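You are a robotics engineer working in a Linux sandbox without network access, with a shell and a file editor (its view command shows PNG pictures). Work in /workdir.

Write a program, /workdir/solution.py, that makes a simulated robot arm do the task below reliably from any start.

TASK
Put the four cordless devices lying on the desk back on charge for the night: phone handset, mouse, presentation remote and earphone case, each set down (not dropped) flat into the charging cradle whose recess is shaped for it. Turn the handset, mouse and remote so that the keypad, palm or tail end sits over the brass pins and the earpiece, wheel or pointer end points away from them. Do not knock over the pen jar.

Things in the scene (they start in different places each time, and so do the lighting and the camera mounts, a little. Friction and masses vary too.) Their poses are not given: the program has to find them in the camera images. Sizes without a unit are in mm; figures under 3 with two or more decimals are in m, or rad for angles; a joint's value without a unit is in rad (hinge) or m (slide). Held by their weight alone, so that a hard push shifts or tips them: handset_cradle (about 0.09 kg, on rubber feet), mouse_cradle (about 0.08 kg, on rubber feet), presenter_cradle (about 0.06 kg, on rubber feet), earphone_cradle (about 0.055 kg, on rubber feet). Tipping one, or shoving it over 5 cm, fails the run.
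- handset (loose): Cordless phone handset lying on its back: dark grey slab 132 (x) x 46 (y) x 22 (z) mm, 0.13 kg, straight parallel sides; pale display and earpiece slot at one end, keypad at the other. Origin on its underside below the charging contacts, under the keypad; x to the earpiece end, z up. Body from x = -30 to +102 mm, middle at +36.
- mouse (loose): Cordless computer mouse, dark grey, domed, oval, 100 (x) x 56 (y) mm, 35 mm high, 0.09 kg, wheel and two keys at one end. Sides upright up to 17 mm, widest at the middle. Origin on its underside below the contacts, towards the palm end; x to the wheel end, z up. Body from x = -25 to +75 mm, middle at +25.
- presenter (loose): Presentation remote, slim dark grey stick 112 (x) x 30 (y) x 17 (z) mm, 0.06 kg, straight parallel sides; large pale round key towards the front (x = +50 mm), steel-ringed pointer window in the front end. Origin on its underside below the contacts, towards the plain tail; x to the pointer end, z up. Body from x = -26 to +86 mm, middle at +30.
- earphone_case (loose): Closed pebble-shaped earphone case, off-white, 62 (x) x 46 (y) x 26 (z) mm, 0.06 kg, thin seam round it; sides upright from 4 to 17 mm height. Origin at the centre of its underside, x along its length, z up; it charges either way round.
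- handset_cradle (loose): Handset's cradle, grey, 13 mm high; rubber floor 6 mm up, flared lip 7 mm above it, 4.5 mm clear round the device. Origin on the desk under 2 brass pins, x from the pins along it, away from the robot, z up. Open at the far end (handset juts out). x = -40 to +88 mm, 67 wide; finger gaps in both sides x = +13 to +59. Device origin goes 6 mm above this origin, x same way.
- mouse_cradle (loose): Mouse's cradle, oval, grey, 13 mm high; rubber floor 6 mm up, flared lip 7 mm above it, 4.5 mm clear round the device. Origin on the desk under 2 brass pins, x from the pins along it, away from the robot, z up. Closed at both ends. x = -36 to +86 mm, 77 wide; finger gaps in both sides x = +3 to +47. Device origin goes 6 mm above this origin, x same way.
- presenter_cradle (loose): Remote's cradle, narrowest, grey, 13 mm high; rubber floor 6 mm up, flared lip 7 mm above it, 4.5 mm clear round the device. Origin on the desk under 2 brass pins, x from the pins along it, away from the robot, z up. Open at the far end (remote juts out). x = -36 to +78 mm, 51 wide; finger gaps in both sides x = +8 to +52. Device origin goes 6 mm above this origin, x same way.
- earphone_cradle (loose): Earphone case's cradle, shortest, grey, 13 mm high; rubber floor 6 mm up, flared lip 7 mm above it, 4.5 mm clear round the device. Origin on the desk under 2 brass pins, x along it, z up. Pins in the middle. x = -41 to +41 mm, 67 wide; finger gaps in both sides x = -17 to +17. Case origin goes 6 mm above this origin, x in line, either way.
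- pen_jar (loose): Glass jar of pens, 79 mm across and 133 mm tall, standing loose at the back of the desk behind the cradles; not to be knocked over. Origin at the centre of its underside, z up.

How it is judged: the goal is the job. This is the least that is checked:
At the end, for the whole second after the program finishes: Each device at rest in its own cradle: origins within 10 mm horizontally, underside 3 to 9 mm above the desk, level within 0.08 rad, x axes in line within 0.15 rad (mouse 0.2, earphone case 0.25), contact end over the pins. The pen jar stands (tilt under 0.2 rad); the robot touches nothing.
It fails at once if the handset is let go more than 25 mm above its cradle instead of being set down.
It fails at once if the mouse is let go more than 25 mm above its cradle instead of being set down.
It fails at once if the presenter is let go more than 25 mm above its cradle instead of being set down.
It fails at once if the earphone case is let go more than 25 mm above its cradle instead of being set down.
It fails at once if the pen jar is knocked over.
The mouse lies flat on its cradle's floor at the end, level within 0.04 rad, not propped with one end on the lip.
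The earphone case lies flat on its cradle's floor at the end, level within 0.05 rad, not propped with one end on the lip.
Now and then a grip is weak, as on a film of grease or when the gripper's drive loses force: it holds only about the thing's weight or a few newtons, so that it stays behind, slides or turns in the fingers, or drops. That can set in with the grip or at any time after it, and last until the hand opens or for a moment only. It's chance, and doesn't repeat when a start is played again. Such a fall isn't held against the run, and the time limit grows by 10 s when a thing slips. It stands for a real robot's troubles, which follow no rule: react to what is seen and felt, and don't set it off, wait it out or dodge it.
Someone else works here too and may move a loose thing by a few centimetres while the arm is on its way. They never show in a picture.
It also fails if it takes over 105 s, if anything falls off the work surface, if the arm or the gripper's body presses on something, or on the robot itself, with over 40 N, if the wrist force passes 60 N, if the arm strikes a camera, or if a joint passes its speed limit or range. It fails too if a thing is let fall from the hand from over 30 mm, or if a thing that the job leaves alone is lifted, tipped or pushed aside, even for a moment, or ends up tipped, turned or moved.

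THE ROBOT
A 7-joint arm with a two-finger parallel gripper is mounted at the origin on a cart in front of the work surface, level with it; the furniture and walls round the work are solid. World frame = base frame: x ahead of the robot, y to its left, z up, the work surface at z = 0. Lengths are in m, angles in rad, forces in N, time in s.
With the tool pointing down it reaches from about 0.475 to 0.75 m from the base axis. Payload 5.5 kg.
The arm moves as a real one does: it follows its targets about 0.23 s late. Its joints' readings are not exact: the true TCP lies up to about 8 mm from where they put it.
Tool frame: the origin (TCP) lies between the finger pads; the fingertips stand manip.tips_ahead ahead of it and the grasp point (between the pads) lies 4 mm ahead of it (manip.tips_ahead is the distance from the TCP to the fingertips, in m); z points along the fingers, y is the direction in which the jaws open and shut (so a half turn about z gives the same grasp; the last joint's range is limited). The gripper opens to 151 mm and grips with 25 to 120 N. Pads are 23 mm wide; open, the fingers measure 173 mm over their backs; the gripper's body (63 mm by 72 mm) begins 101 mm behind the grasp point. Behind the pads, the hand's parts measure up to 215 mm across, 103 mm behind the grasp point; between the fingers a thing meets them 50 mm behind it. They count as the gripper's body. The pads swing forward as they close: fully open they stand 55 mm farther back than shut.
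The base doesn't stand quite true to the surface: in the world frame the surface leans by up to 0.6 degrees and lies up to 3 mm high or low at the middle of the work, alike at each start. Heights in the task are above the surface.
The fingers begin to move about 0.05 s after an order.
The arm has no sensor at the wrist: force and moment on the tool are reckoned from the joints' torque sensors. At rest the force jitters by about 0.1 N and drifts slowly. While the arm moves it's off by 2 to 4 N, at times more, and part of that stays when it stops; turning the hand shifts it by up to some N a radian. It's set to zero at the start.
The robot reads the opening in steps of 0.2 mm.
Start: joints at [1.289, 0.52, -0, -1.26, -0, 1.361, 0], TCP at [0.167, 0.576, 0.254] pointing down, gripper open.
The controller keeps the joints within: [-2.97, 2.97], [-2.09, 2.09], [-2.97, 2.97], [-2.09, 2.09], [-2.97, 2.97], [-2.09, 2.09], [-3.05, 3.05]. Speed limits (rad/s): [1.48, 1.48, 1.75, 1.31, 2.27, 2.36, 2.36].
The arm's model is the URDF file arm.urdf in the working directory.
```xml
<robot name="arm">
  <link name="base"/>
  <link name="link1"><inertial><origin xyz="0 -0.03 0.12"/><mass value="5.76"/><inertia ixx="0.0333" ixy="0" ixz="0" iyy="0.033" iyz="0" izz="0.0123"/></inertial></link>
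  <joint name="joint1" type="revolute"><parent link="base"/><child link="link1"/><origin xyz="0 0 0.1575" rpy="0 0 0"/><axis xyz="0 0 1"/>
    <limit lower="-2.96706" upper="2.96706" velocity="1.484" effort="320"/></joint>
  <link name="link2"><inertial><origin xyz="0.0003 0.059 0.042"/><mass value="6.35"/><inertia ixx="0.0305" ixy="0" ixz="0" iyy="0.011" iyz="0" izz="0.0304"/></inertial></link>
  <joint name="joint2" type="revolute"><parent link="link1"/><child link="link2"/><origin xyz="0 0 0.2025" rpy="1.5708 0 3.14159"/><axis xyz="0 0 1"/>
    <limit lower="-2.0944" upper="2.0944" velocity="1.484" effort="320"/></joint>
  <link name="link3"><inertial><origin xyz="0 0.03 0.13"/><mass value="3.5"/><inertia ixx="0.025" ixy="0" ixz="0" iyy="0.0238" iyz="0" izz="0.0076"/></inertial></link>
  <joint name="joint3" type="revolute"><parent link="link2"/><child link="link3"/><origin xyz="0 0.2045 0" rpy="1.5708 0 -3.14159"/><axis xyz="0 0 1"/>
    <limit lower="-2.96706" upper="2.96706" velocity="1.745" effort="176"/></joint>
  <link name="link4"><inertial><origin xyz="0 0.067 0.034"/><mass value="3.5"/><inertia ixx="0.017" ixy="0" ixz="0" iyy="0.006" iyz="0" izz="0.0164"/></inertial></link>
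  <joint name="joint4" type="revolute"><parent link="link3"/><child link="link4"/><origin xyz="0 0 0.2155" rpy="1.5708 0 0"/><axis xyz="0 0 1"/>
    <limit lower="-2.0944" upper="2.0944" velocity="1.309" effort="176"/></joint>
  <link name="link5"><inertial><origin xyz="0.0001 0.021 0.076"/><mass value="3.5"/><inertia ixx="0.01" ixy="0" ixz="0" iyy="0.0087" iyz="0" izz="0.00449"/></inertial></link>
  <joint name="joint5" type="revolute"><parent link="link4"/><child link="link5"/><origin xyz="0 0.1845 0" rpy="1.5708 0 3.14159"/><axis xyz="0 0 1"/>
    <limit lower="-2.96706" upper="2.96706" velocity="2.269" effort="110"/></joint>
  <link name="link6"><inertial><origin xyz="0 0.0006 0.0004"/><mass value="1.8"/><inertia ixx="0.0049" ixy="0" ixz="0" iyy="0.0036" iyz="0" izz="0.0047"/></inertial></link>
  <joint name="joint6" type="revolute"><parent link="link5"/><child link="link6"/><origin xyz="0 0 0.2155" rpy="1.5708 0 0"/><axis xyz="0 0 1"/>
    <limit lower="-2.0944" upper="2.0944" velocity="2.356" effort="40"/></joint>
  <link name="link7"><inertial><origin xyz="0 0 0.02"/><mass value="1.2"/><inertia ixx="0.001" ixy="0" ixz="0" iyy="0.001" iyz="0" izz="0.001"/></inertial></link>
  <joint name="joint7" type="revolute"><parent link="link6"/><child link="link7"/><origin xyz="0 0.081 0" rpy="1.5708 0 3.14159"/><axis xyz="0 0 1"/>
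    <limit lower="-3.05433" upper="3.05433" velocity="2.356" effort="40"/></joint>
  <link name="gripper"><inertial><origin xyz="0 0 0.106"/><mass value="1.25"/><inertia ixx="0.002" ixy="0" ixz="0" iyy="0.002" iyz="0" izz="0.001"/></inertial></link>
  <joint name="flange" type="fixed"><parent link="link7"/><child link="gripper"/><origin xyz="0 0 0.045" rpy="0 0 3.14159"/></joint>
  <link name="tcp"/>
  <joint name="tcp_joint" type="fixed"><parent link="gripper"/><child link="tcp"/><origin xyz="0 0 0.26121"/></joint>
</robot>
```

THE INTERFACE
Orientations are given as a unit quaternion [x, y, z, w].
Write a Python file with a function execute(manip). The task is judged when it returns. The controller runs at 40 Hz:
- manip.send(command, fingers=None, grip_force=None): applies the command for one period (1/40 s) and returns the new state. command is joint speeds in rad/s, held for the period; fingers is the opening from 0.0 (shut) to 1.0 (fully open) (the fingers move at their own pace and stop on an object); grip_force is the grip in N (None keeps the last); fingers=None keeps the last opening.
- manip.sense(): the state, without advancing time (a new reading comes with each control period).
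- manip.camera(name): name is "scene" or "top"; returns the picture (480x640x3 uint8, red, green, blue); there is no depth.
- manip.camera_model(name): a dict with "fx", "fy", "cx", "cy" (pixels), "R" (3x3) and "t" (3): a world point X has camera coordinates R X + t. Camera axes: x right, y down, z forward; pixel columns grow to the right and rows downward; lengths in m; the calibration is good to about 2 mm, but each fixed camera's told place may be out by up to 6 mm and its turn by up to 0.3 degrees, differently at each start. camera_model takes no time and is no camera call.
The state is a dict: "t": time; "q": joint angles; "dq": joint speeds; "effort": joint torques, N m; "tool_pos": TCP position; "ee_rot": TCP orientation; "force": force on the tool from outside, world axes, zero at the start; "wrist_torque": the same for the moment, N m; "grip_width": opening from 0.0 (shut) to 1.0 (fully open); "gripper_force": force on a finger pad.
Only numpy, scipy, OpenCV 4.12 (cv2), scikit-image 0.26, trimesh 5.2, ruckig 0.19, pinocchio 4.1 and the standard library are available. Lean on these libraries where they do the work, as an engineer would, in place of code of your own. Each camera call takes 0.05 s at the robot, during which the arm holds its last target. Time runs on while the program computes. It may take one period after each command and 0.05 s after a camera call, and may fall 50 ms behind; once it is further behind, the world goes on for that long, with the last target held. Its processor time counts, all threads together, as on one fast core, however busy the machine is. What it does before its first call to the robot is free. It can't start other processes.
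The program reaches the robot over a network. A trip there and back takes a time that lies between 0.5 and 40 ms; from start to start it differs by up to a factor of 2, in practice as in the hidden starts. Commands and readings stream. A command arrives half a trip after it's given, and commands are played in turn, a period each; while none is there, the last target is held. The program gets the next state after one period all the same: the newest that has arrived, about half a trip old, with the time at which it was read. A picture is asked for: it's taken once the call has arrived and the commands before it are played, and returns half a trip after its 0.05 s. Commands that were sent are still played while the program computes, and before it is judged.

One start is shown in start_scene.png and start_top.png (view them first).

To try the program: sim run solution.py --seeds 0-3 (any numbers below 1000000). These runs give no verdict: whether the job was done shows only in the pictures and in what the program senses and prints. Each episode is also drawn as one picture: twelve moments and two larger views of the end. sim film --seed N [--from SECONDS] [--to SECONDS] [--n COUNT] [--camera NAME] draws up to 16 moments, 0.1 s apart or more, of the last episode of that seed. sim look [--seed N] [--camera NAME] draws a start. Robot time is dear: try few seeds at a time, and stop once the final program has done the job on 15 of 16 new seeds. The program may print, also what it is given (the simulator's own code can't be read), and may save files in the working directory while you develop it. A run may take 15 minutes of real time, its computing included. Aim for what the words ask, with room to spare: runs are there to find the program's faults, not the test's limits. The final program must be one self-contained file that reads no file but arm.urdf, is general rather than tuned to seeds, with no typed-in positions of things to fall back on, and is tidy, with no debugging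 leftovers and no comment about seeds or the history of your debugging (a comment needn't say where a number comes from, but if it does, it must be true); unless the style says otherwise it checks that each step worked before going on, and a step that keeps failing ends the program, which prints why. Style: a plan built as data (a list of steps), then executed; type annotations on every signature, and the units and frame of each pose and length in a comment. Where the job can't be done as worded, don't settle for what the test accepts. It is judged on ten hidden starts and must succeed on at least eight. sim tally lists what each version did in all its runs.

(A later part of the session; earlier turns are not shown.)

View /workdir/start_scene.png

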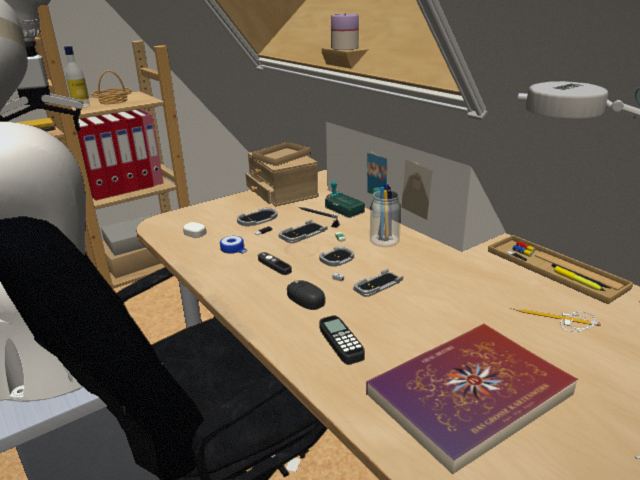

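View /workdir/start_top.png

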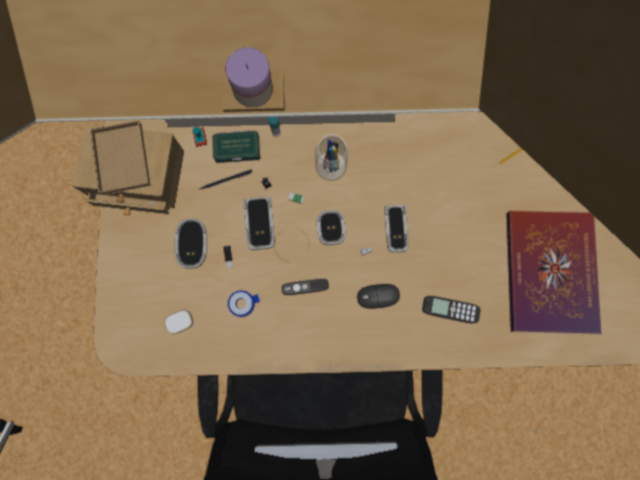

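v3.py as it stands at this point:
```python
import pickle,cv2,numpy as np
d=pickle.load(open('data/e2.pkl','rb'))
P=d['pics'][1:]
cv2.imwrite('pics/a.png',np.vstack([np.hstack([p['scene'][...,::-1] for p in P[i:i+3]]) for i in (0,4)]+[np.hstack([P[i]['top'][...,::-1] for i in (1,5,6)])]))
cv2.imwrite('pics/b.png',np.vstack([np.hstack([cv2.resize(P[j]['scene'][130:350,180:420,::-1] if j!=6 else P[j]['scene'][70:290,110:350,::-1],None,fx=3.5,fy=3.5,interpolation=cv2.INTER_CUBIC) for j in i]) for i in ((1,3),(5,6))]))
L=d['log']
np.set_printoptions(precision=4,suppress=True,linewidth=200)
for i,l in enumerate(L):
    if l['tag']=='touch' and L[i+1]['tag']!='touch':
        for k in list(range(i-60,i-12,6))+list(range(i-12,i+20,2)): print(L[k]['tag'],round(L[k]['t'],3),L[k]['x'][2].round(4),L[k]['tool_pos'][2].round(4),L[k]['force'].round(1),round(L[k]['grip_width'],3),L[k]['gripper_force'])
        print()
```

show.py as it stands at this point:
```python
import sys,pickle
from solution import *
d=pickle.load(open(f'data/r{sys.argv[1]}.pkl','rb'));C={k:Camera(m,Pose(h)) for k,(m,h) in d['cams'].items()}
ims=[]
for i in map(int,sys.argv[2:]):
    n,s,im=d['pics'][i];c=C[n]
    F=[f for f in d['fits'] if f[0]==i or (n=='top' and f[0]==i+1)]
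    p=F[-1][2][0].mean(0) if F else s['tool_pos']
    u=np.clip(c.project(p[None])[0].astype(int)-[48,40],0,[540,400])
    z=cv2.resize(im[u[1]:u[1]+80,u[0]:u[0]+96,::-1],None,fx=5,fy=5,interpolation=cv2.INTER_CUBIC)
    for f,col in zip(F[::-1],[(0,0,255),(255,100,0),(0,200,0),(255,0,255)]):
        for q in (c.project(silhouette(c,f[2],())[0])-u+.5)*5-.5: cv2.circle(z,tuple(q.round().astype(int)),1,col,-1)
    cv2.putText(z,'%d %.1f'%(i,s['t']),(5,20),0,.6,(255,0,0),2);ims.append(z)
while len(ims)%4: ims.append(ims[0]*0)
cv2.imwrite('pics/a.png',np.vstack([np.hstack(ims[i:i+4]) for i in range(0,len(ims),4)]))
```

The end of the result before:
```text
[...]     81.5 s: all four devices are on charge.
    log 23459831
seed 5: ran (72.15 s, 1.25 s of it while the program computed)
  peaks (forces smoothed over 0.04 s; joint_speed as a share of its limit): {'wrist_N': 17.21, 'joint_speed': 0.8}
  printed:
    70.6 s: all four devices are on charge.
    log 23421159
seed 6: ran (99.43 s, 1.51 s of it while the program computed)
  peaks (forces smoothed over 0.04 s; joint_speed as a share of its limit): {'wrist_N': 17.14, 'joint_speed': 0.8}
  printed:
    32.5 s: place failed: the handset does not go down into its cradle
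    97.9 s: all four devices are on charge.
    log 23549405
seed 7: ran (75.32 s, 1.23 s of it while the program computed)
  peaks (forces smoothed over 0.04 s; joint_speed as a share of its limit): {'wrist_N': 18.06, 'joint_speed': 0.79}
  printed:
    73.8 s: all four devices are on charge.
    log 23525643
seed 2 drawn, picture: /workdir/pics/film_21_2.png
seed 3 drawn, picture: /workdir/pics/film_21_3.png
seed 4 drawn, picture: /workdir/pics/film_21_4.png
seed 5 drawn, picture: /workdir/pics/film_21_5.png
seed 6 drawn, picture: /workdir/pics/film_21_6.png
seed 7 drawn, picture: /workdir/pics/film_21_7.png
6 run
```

```bash
cd /workdir; python3 fin.py 23421025 23445249 23459831 23421159 23549405 23525643; head -90 data/r23549405.txt; echo; head -48 data/r23445249.txt; echo; sed -n '/pick earphone/,$p' data/r23459831.txt | head -30; grep -h 'lies_in_cradle<confirm' data/r23[45]*.txt; grep -h 'touch.*array' data/r23[45]*.txt
```

View /workdir/pics/a.png

```text
  0.00 survey
  0.03 calibrate 
  6.34    touch tips 3.9 w 0.0 doubt 7.0
  6.37    fit learn_contact<calibrate pic 3 m 23 a 0 d [-9.6 -3.9 -0. ] [-0.  0.  0.]
  6.37 calibrate 
 11.11    touch tips 3.2 w 0.0 doubt 2.7
 11.13    fit learn_contact<calibrate pic 5 m 23 a 0 d [1.7 4.9 0. ] [0. 0. 0.]
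 11.13 pick handset
 14.03    fit follow<pick pic 6 m 52 a 0 d [ 0.4  0.  -0. ] [ 0.     0.    -0.001]
 15.84    touch tips 0.4 w 64.0 doubt 0.7
 15.87    fit learn_contact<reach_to_desk pic 7 m 22 a 0 d [ 2.3 -1.3 -0. ] [-0.  0. -0.]
 17.85    fit measure_grip<w pic 8 m 21 a 0 d [0.3 0.1 0.1] [ 0.     0.003 -0.002]
 17.85    grip [ -3.1   0.1 -23.6] [-0.     0.253 -0.002] w 43.0 F 30.9
 17.85 place handset
 20.09    fit measure_grip<w pic 9 m 37 a 0 d [ 0.6 -0.1 -0.9] [-0.001  0.01   0.006]
 20.09    grip [ -2.8   0.  -24.6] [0.001 0.263 0.005] w 43.0 F 30.9
 20.09    fit follow<follow_cradle pic 9 m 79 a 0 d [-0.2  0.3  0. ] [ 0.    -0.     0.006]
 21.66    fit measure_grip<w pic 10 m 18 a 0 d [0.3 0.1 2.2] [-0.    -0.067  0.004]
 21.66    grip [ -1.9   0.2 -22.5] [0.001 0.196 0.009] w 43.0 F 30.9
 21.66    fit follow<follow_cradle pic 10 m 48 a 0 d [-0.6 -0.2 -0. ] [0.    0.    0.007]
 23.27    touch tips 13.6 w 43.0 doubt 0.9 (array([-0.1,  0. , 12.1]), array([-0.001,  0.   , -0.   ]))
 24.37    fit measure_grip<w pic 11 m 40 a 0 d [ 0.  -0.1 -2.4] [-0.001  0.07   0.005]
 24.37    grip [ -2.4   0.1 -24.8] [0.002 0.266 0.014] w 43.0 F 30.9
 24.37    fit follow<follow_cradle pic 11 m 79 a 0 d [0.6 0.3 0. ] [ 0.    -0.    -0.004]
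 25.88    fit measure_grip<w pic 12 m 18 a 0 d [0.1 0.2 2.4] [-0.    -0.062  0.003]
 25.88    grip [ -1.6   0.3 -22.5] [0.002 0.204 0.017] w 43.0 F 30.9
 25.88    fit follow<follow_cradle pic 12 m 48 a 0 d [-0.7 -0.3 -0. ] [0.    0.    0.004]
 27.52    touch tips 13.2 w 43.0 doubt 0.9 (array([-0.1,  0. , 11.8]), array([-0.001,  0.   , -0.   ]))
 28.64    fit measure_grip<w pic 13 m 40 a 0 d [-0.7 -0.1 -2.5] [-0.001  0.064  0.002]
 28.64    grip [ -2.8   0.2 -24.8] [0.002 0.268 0.019] w 43.0 F 30.9
 28.64    fit follow<follow_cradle pic 13 m 79 a 0 d [0.7 0.3 0. ] [ 0.    -0.    -0.005]
 30.16    fit measure_grip<w pic 14 m 18 a 0 d [0.3 0.1 2.4] [-0.    -0.062  0.002]
 30.16    grip [ -1.8   0.4 -22.6] [0.002 0.206 0.021] w 43.0 F 30.9
 30.16    fit follow<follow_cradle pic 14 m 48 a 0 d [-0.7 -0.3 -0. ] [0.    0.    0.005]
 31.87    touch tips 12.8 w 43.0 doubt 0.9 (array([-0.1,  0. , 11.3]), array([-0.002,  0.   , -0.   ]))
 32.49 set_aside handset
 37.42    touch tips 4.6 w 43.0 doubt 0.3 (array([-230.8,  244. ,    3.1]), array([-0.002, -0.   ,  1.432]))
 37.42 let_go handset
 38.34 relocate handset
 40.14    fit follow<follow_cradle pic 16 m 185 a 0 d [ 0.6 -0.1 -0. ] [ 0.     0.    -0.013]
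 40.14    fit lies_in_cradle<relocate pic 16 m 16 a 26 d [ -7.7 -11.1  -0. ] [-0.    -0.     0.007]
 40.14    fit find_stray<relocate pic 16 m 153 a 0 d [ 0.7 -0.1 -0. ] [-0.     0.    -0.013]
 40.14    fit find_stray<relocate pic 16 m 152 a 0 d [ 0.6 -0.2 -6.1] [-0.007  0.013 -0.014]
 40.14    fit find_stray<relocate pic 16 m 16 a 1 d [-14.   -5.9  -7.5] [-0.09   0.208  0.174]
 40.14    fit find_stray<relocate pic 16 m 15 a 0 d [  4.    4.8 -13. ] [-0.077  0.17   0.11 ]
 40.14 pick handset
 42.33    fit follow<pick pic 17 m 53 a 0 d [ 0.2  0.  -0. ] [ 0.     0.    -0.001]
 44.06    touch tips 0.0 w 64.0 doubt 0.3
 44.08    fit learn_contact<reach_to_desk pic 18 m 23 a 0 d [ 0.4 -0.4 -0. ] [ 0.  0. -0.]
 46.08    fit measure_grip<w pic 19 m 21 a 0 d [ 0.3  0.2 -0.1] [-0.     0.003 -0.003]
 46.08    grip [ -3.2   0.2 -23.8] [-0.001  0.253 -0.003] w 43.4 F 23.4
 46.08 place handset
 48.32    fit measure_grip<w pic 20 m 37 a 0 d [ 0.7 -0.1 -0.8] [-0.001  0.01   0.006]
 48.32    grip [ -2.7   0.1 -24.7] [-0.     0.263  0.003] w 43.4 F 23.4
 48.32    fit follow<follow_cradle pic 20 m 79 a 0 d [-0.   0.3  0. ] [ 0.    -0.     0.005]
 49.88    fit measure_grip<w pic 21 m 19 a 0 d [0.3 0.1 2.2] [-0.    -0.068  0.004]
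 49.88    grip [ -1.9   0.3 -22.7] [0.    0.195 0.007] w 43.4 F 23.4
 49.88    fit follow<follow_cradle pic 21 m 48 a 0 d [-0.6 -0.2 -0. ] [0.    0.    0.006]
 52.47    touch tips 7.3 w 43.6 doubt 0.9 (array([ 0.1, -0.1,  5.5]), array([-0.001, -0.   , -0.   ]))
 52.47 let_go handset
 53.87    fit follow<follow_cradle pic 22 m 46 a 0 d [-0.2 -0.1 -0. ] [ 0.     0.    -0.001]
 53.87    fit lies_in_cradle<place pic 22 m 23 a 0 d [-0.5  0.8  0. ] [0.    0.    0.009]
 53.87 pick mouse
 56.61    fit follow<pick pic 23 m 64 a 0 d [ 0.6 -0.1  0. ] [-0.     0.     0.001]
 58.62    touch tips 0.1 w 74.0 doubt 1.2
 58.65    fit learn_contact<reach_to_desk pic 24 m 30 a 0 d [ 2.6  0.2 -0. ] [-0.  0.  0.]
 60.63    fit measure_grip<w pic 25 m 26 a 0 d [-0.3 -0.  -0.2] [-0.     0.009  0.001]
 60.63    grip [ -3.6  -0.  -22. ] [0.    0.259 0.001] w 53.3 F 31.5
 60.63 place mouse
 63.00    fit measure_grip<w pic 26 m 27 a 0 d [ 0.  0. -0.] [0.    0.012 0.006]
 63.00    grip [ -3.6   0.  -22. ] [0.002 0.272 0.008] w 53.3 F 31.5
 63.00    fit follow<follow_cradle pic 26 m 73 a 0 d [-0.2 -0.3  0. ] [ 0.    -0.    -0.006]
 64.59    fit measure_grip<w pic 27 m 9 a 0 d [-0.2  0.   0. ] [ 0.    -0.004  0.   ]
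 64.59    grip [ -3.6   0.  -22. ] [0.002 0.272 0.008] w 53.3 F 31.5
 64.59    fit follow<follow_cradle pic 27 m 61 a 0 d [-0.1 -0.1  0. ] [ 0.    -0.     0.002]
 66.61    touch tips 9.2 w 53.3 doubt 0.3 (array([-0. ,  0.1,  6.9]), array([-0.,  0., -0.]))
 66.61 let_go mouse
 67.98    fit follow<follow_cradle pic 28 m 63 a 0 d [-0. -0.  0.] [ 0. -0.  0.]
 67.98    fit lies_in_cradle<place pic 28 m 14 a 0 d [1.1 1.4 0. ] [-0.     0.    -0.012]
 67.98 pick presenter
 70.04    fit follow<pick pic 29 m 50 a 0 d [ 0.1 -0.1 -0. ] [-0.     0.    -0.004]
 71.78    touch tips -0.1 w 48.0 doubt 0.3
 71.81    fit learn_contact<reach_to_desk pic 30 m 20 a 0 d [0.9 0.8 0. ] [ 0. -0.  0.]
 73.75    fit measure_grip<w pic 31 m 32 a 0 d [ 0.2  0.1 -0.6] [ 0.     0.012 -0.003]
 73.75    grip [ -3.3   0.1 -26.2] [-0.001  0.262 -0.003] w 26.6 F 30.2
 73.75 place presenter
 76.03    fit measure_grip<w pic 32 m 31 a 0 d [-0.4  0.  -0.4] [0.    0.017 0.008]
 76.03    grip [ -3.7   0.1 -26.5] [0.002 0.279 0.006] w 26.6 F 30.2
 76.03    fit follow<follow_cradle pic 32 m 71 a 0 d [-0.1 -0.1  0. ] [ 0.    -0.     0.007]
 77.65    fit measure_grip<w pic 33 m 16 a 0 d [ 0.1 -0.  -0.2] [-0.    -0.004  0.005]

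  0.00 survey
  0.02 calibrate 
  6.52    touch tips 3.8 w 0.0 doubt 7.1
  6.54    fit learn_contact<calibrate pic 3 m 23 a 0 d [-7.3 -4.5 -0. ] [-0.  0.  0.]
  6.54 calibrate 
 11.37    touch tips 3.3 w 0.0 doubt 2.9
 11.39    fit learn_contact<calibrate pic 5 m 24 a 0 d [1.6 3.3 0. ] [ 0.  0. -0.]
 11.39 pick handset
 14.38    fit follow<pick pic 6 m 65 a 0 d [21.4 11.1  0. ] [ 0.     0.    -0.005]
 14.38    fit follow<pick pic 6 m 66 a 0 d [ 2.5 -1.1 -0. ] [ 0.     0.    -0.005]
 15.40    fit follow<pick pic 7 m 66 a 0 d [ 0.4  0.1 -0. ] [0.    0.    0.005]
 17.29    touch tips 0.4 w 64.0 doubt 0.9
 17.32    fit learn_contact<reach_to_desk pic 8 m 21 a 0 d [ 2.3 -0.1  0. ] [-0. -0.  0.]
 19.31 set_aside handset
 19.70 relocate handset
 22.40    fit follow<follow_cradle pic 11 m 185 a 2 d [-0.2 -0.   0. ] [ 0.  0. -0.]
 22.40    fit lies_in_cradle<relocate pic 11 m 11 a 33 d [ -6.5 -11.1  -0. ] [-0.    -0.     0.016]
 22.40    fit find_stray<relocate pic 11 m 167 a 0 d [0.3 1.7 0. ] [-0.     0.    -0.049]
 22.40    fit find_stray<relocate pic 11 m 166 a 0 d [ 0.   1.7 -6. ] [-0.008  0.014 -0.053]
 22.40    fit find_stray<relocate pic 11 m 12 a 24 d [-13.2 -11.7  -3.7] [-0.135  0.051 -0.093]
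 22.40    fit find_stray<relocate pic 11 m 19 a 0 d [  3.3   4.8 -11.6] [-0.16   0.199  0.119]
 22.40 pick handset
 25.43    fit follow<pick pic 12 m 65 a 0 d [ 0.7 -0.1 -0. ] [ 0.     0.    -0.001]
 27.24    touch tips -0.1 w 64.0 doubt 0.3
 27.27    fit learn_contact<reach_to_desk pic 13 m 21 a 0 d [1.1 0.3 0. ] [-0. -0.  0.]
 29.26    fit measure_grip<w pic 14 m 37 a 0 d [ 0.3  0.  -0.5] [ 0.     0.011 -0.009]
 29.26    grip [ -3.1   0.  -24.2] [-0.002  0.261 -0.009] w 43.0 F 30.9
 29.26 place handset
 31.82    fit measure_grip<w pic 15 m 39 a 0 d [ 1.5 -0.1 -1.2] [-0.001  0.014  0.014]
 31.82    grip [ -2.   -0.1 -25.8] [0.001 0.275 0.005] w 43.0 F 30.9
 31.82    fit follow<follow_cradle pic 15 m 76 a 0 d [0.2 0.5 0. ] [ 0.    -0.     0.011]
 33.39    fit measure_grip<w pic 16 m 16 a 0 d [0.2 0.1 1.6] [ 0.    -0.06   0.002]
 33.39    grip [ -1.4   0.  -24.2] [0.002 0.214 0.007] w 43.0 F 30.9
 33.39    fit follow<follow_cradle pic 16 m 50 a 0 d [-0.2  0.2  0. ] [0.    0.    0.006]
 35.31    touch tips 12.9 w 43.0 doubt 0.7 (array([-0.2,  0. , 10. ]), array([0., 0., 0.]))
 36.46    fit measure_grip<w pic 17 m 41 a 0 d [-0.4  0.  -1.6] [-0.001  0.06   0.007]
 36.46    grip [ -2.1   0.  -25.7] [0.002 0.274 0.014] w 43.0 F 30.9
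 36.46    fit follow<follow_cradle pic 17 m 76 a 0 d [ 0.3 -0.1  0. ] [ 0.    -0.    -0.002]
 37.99    fit measure_grip<w pic 18 m 16 a 0 d [-0.2  0.1  1. ] [ 0.    -0.044  0.004]
 37.99    grip [ -2.    0.1 -24.7] [0.003 0.23  0.018] w 43.0 F 30.9
 37.99    fit follow<follow_cradle pic 18 m 49 a 0 d [-0.3  0.1  0. ] [0.    0.    0.002]
 40.01    touch tips 12.2 w 43.0 doubt 0.7 (array([-0.2,  0. ,  8.9]), array([-0.001,  0.   , -0.   ]))
 40.01 let_go handset
 41.38    fit follow<follow_cradle pic 19 m 47 a 0 d [-0.3 -0.  -0. ] [ 0.     0.    -0.001]
 41.38    fit lies_in_cradle<place pic 19 m 26 a 0 d [-1.9 -0.4 -0. ] [0.    0.    0.017]
 41.38 pick mouse
 44.33    fit follow<pick pic 20 m 67 a 0 d [ 0.3 -0.  -0. ] [ 0.     0.    -0.001]
 46.49    touch tips -1.1 w 74.0 doubt 1.1

 52.69 pick earphone case
 56.06    fit follow<pick pic 24 m 59 a 0 d [0.  0.1 0. ] [ 0.    -0.     0.002]
 58.00    touch tips -0.6 w 64.0 doubt 0.7
 58.02    fit learn_contact<reach_to_desk pic 25 m 36 a 0 d [ 0.1  0.1 -0. ] [-0. -0.  0.]
 59.97 set_aside earphone case
 60.35 relocate earphone case
 63.30    fit follow<follow_cradle pic 28 m 163 a 0 d [-0.1 -0.  -0. ] [ 0.    -0.     0.003]
 63.30    fit lies_in_cradle<relocate pic 28 m 8 a 7 d [ -7.6 -10.7  -0. ] [-0.    0.   -0.06]
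 63.30    fit find_stray<relocate pic 28 m 120 a 0 d [ 1.1  0.6 -0. ] [-0.    -0.    -0.042]
 63.30    fit find_stray<relocate pic 28 m 120 a 0 d [ 1.1  0.3 -6. ] [-0.027  0.    -0.035]
 63.30    fit find_stray<relocate pic 28 m 0 a 0 d [  0.9 -12.3  -2.9] [-0.009 -0.008  0.023]
 63.30    fit find_stray<relocate pic 28 m 6 a 8 d [-1.9 -4.5 -1.6] [-0.009  0.006 -0.005]
 63.30 pick earphone case
 66.55    fit follow<pick pic 29 m 51 a 0 d [-0.  -0.1  0. ] [-0.    -0.    -0.003]
 68.34    touch tips -0.2 w 64.0 doubt 0.3
 68.37    fit learn_contact<reach_to_desk pic 30 m 26 a 0 d [0.4 0.1 0. ] [ 0.  0. -0.]
 70.33    fit measure_grip<w pic 31 m 29 a 0 d [ 0.6  0.2 -1.1] [-0.    -0.006 -0.   ]
 70.33    grip [ -2.9   0.2 -24.7] [-0.     0.244 -0.   ] w 43.8 F 30.8
 70.33 place earphone case
 73.49    fit measure_grip<w pic 32 m 19 a 0 d [-0.5  0.1  0.4] [-0.     0.015  0.001]
 73.49    grip [ -3.4   0.3 -24.3] [-0.     0.259  0.001] w 43.8 F 30.8
 73.49    fit follow<follow_cradle pic 32 m 59 a 0 d [ 0.1 -0.3  0. ] [ 0.    -0.    -0.009]
 75.13    fit measure_grip<w pic 33 m 6 a 0 d [-0.1 -0.  -0.7] [ 0.    -0.001  0.001]
 75.13    grip [ -3.4   0.3 -24.3] [-0.     0.259  0.001] w 43.8 F 30.8
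 75.13    fit follow<follow_cradle pic 33 m 43 a 0 d [-0.  -0.1  0. ] [ 0.    -0.    -0.002]
 77.22    touch tips 9.5 w 43.8 doubt 0.3 (array([-0.1,  0.2,  6.4]), array([-0.,  0., -0.]))
 77.22 let_go earphone case
 78.59    fit follow<follow_cradle pic 34 m 44 a 0 d [0.1 0.  0. ] [ 0.    -0.    -0.001]
 78.59    fit lies_in_cradle<place pic 34 m 10 a 0 d [ 0.  -0.1 -0. ] [ 0. -0.  0.]
 78.59 confirm handset
 72.53    fit lies_in_cradle<confirm pic 33 m 57 a 0 d [-1.3  0.   0. ] [ 0.    -0.    -0.006]
 72.71    fit lies_in_cradle<confirm pic 35 m 22 a 0 d [0.8 0.3 0. ] [-0.    -0.    -0.028]
 72.88    fit lies_in_cradle<confirm pic 37 m 31 a 0 d [-1.5 -1.1  0. ] [-0. -0. -0.]
 73.07    fit lies_in_cradle<confirm pic 39 m 17 a 0 d [-0.7 -0.3 -0. ] [ 0.    -0.     0.014]
 70.10    fit lies_in_cradle<confirm pic 31 m 49 a 0 d [-1.4  0.2  0. ] [ 0.    -0.    -0.003]
 70.28    fit lies_in_cradle<confirm pic 33 m 32 a 0 d [ 0.5 -0.2  0. ] [-0.     0.    -0.022]
 70.45    fit lies_in_cradle<confirm pic 35 m 35 a 0 d [-1.5 -0.4  0. ] [ 0. -0.  0.]
 70.62    fit lies_in_cradle<confirm pic 37 m 18 a 0 d [-0.4  0.1 -0. ] [ 0.    -0.     0.006]
 85.50    fit lies_in_cradle<confirm pic 39 m 51 a 0 d [-3.  -0.6  0. ] [ 0.    -0.     0.008]
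 85.67    fit lies_in_cradle<confirm pic 41 m 29 a 0 d [-0.1 -0.5 -0. ] [-0.     0.    -0.035]
 85.86    fit lies_in_cradle<confirm pic 43 m 27 a 0 d [-1.5 -0.8  0. ] [ 0.    -0.    -0.005]
 86.04    fit lies_in_cradle<confirm pic 45 m 16 a 0 d [-1.8 -1.1 -0. ] [ 0.   -0.    0.03]
 80.93    fit lies_in_cradle<confirm pic 36 m 49 a 0 d [-3.4 -0.3  0. ] [ 0.    -0.     0.008]
 81.12    fit lies_in_cradle<confirm pic 38 m 30 a 0 d [0.3 0.2 0. ] [-0.     0.    -0.032]
 81.29    fit lies_in_cradle<confirm pic 40 m 32 a 0 d [-1.5 -1.1  0. ] [ 0.    -0.     0.011]
 81.47    fit lies_in_cradle<confirm pic 42 m 16 a 0 d [-0.9 -0.5 -0. ] [0.    0.    0.012]
 73.26    fit lies_in_cradle<confirm pic 31 m 59 a 0 d [-1.8 -0.9  0. ] [ 0.    -0.    -0.007]
 73.44    fit lies_in_cradle<confirm pic 33 m 26 a 0 d [ 0.3 -0.6 -0. ] [-0.   -0.   -0.03]
 73.62    fit lies_in_cradle<confirm pic 35 m 35 a 0 d [-1.5 -2.3  0. ] [ 0.    -0.    -0.017]
 73.81    fit lies_in_cradle<confirm pic 37 m 16 a 0 d [-0.3 -0.5 -0. ] [ 0.    -0.     0.017]
 97.42    fit lies_in_cradle<confirm pic 42 m 45 a 0 d [-1.8  0.1  0. ] [ 0.    -0.     0.002]
 97.58    fit lies_in_cradle<confirm pic 44 m 31 a 0 d [0.7 0.5 0. ] [-0.     0.    -0.035]
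 97.76    fit lies_in_cradle<confirm pic 46 m 26 a 0 d [-0.9 -0.4  0. ] [ 0.    -0.    -0.005]
 97.93    fit lies_in_cradle<confirm pic 48 m 16 a 0 d [-0.8 -0.3 -0. ] [0.    0.    0.005]
 29.32    touch tips 9.7 w 43.0 doubt 0.3 (array([-0. ,  0.1,  6. ]), array([0., 0., 0.]))
 42.36    touch tips 9.9 w 53.3 doubt 0.4 (array([-0.1,  0.1,  6.9]), array([-0.,  0., -0.]))
 55.98    touch tips 9.8 w 26.6 doubt 0.7 (array([-0. ,  0.1,  5.4]), array([-0.001,  0.   , -0.   ]))
 69.34    touch tips 10.0 w 43.6 doubt 0.6 (array([-0.1,  0. ,  6.6]), array([-0.,  0., -0.]))
 23.68    touch tips 9.2 w 43.0 doubt 0.4 (array([-0. ,  0.1,  6.1]), array([-0.001,  0.   , -0.   ]))
 37.48    touch tips 9.3 w 53.3 doubt 0.3 (array([-0.1,  0.1,  6.7]), array([-0.,  0., -0.]))
 52.49    touch tips 9.5 w 26.6 doubt 0.4 (array([-0.2,  0. ,  5.9]), array([-0.,  0., -0.]))
 66.64    touch tips 9.5 w 43.6 doubt 0.3 (array([-0.2,  0.1,  6.7]), array([-0.,  0., -0.]))
 35.31    touch tips 12.9 w 43.0 doubt 0.7 (array([-0.2,  0. , 10. ]), array([0., 0., 0.]))
 40.01    touch tips 12.2 w 43.0 doubt 0.7 (array([-0.2,  0. ,  8.9]), array([-0.001,  0.   , -0.   ]))
 54.78    touch tips 9.2 w 53.3 doubt 0.3 (array([-0. ,  0.1,  6.1]), array([-0.,  0., -0.]))
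 68.33    touch tips 9.2 w 26.6 doubt 0.4 (array([-0.1,  0.1,  5.1]), array([ 0.,  0., -0.]))
 82.31    touch tips 10.0 w 43.8 doubt 0.4 (array([-0.2,  0. ,  6.5]), array([-0.,  0., -0.]))
 24.40    touch tips 11.2 w 43.0 doubt 0.5 (array([-0.1,  0.1,  7.4]), array([-0.001,  0.   , -0.   ]))
 37.43    touch tips 9.1 w 53.3 doubt 0.3 (array([-0. ,  0.1,  7. ]), array([0., 0., 0.]))
 51.32    touch tips 9.8 w 26.6 doubt 0.5 (array([-0.1,  0.2,  5.5]), array([-0., -0., -0.]))
 77.22    touch tips 9.5 w 43.8 doubt 0.3 (array([-0.1,  0.2,  6.4]), array([-0.,  0., -0.]))
 25.51    touch tips 6.3 w 44.0 doubt 0.3 (array([ 0.1, -0.1,  2.2]), array([-0.001, -0.   , -0.   ]))
 39.66    touch tips 9.2 w 53.3 doubt 0.3 (array([-0.1,  0.1,  6.4]), array([-0.,  0., -0.]))
 55.65    touch tips 11.8 w 26.0 doubt 0.5 (array([-0.1,  0.1,  5.7]), array([-0.001, -0.   , -0.   ]))
 69.54    touch tips 9.0 w 43.6 doubt 0.3 (array([-0.1,  0.1,  5.6]), array([-0., -0., -0.]))
 23.27    touch tips 13.6 w 43.0 doubt 0.9 (array([-0.1,  0. , 12.1]), array([-0.001,  0.   , -0.   ]))
 27.52    touch tips 13.2 w 43.0 doubt 0.9 (array([-0.1,  0. , 11.8]), array([-0.001,  0.   , -0.   ]))
 31.87    touch tips 12.8 w 43.0 doubt 0.9 (array([-0.1,  0. , 11.3]), array([-0.002,  0.   , -0.   ]))
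 37.42    touch tips 4.6 w 43.0 doubt 0.3 (array([-230.8,  244. ,    3.1]), array([-0.002, -0.   ,  1.432]))
 52.47    touch tips 7.3 w 43.6 doubt 0.9 (array([ 0.1, -0.1,  5.5]), array([-0.001, -0.   , -0.   ]))
 66.61    touch tips 9.2 w 53.3 doubt 0.3 (array([-0. ,  0.1,  6.9]), array([-0.,  0., -0.]))
 79.82    touch tips 9.5 w 26.6 doubt 0.4 (array([-0. ,  0.1,  5.9]), array([ 0., -0.,  0.]))
 94.22    touch tips 9.5 w 43.6 doubt 0.4 (array([-0.2,  0.1,  6.4]), array([-0.,  0.,  0.]))
```

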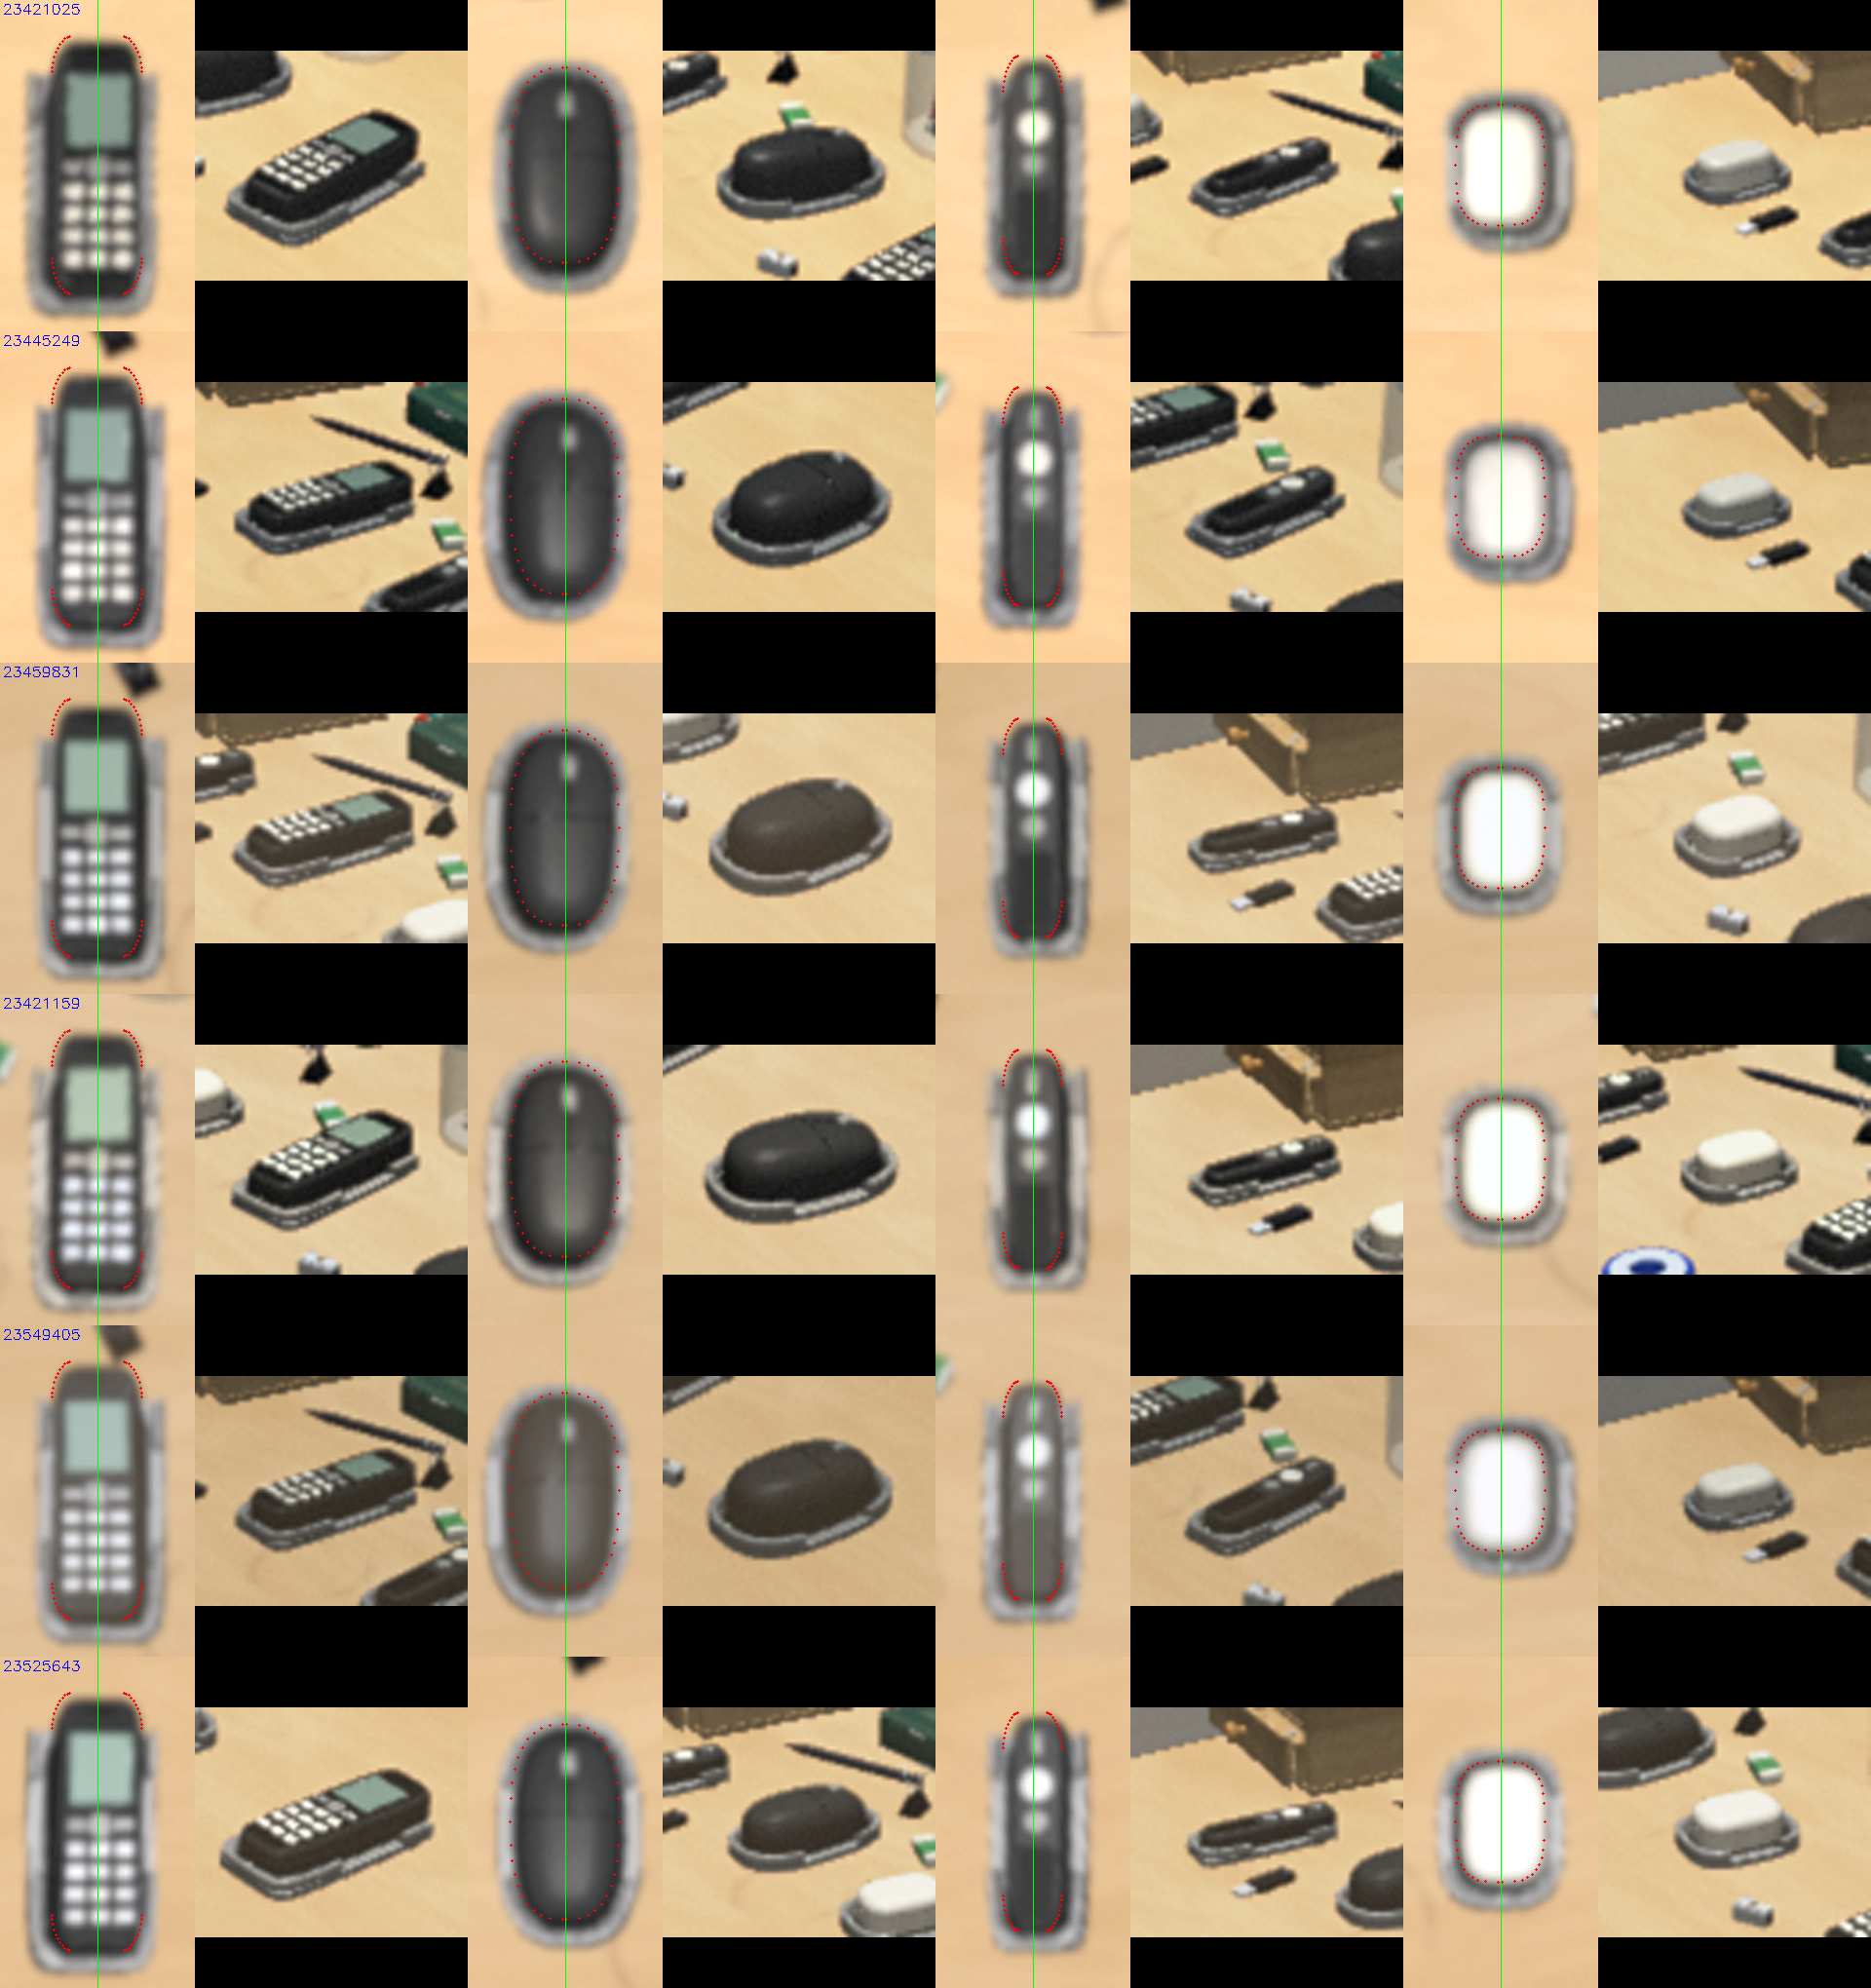

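```bash
cd /workdir; head -12 data/r23421025.txt; sed -i "s/else s\['tool_pos'\]/else s['tool_pos']*[1,1,.4]/" show.py; python3 show.py 23421025 4 5 6 7; cp pics/a.png pics/b.png;  python3 show.py 23549405 9 10 11 12; python3 -c "
import cv2,numpy as np;cv2.imwrite('pics/a.png',np.vstack([cv2.imread('pics/b.png'),cv2.imread('pics/a.png')]))"
```

View /workdir/pics/a.png

```text
  0.00 survey
  0.03 calibrate 
  6.50    touch tips 4.8 w 0.0 doubt 6.9
  6.53    fit learn_contact<calibrate pic 3 m 22 a 0 d [-4.   3.8  0. ] [ 0.  0. -0.]
  6.53 calibrate 
  8.87 calibrate 
 10.21 calibrate 
 13.89    touch tips 3.9 w 0.0 doubt 3.0
 13.92    fit learn_contact<calibrate pic 7 m 24 a 0 d [1.5 4.4 0. ] [ 0.  0. -0.]
 13.92 pick handset
 16.43    fit follow<pick pic 8 m 76 a 0 d [ -2.9 -18.5  -0. ] [ 0.     0.    -0.003]
 16.43    fit follow<pick pic 8 m 76 a 0 d [ 1.   1.4 -0. ] [ 0.     0.    -0.003]
```

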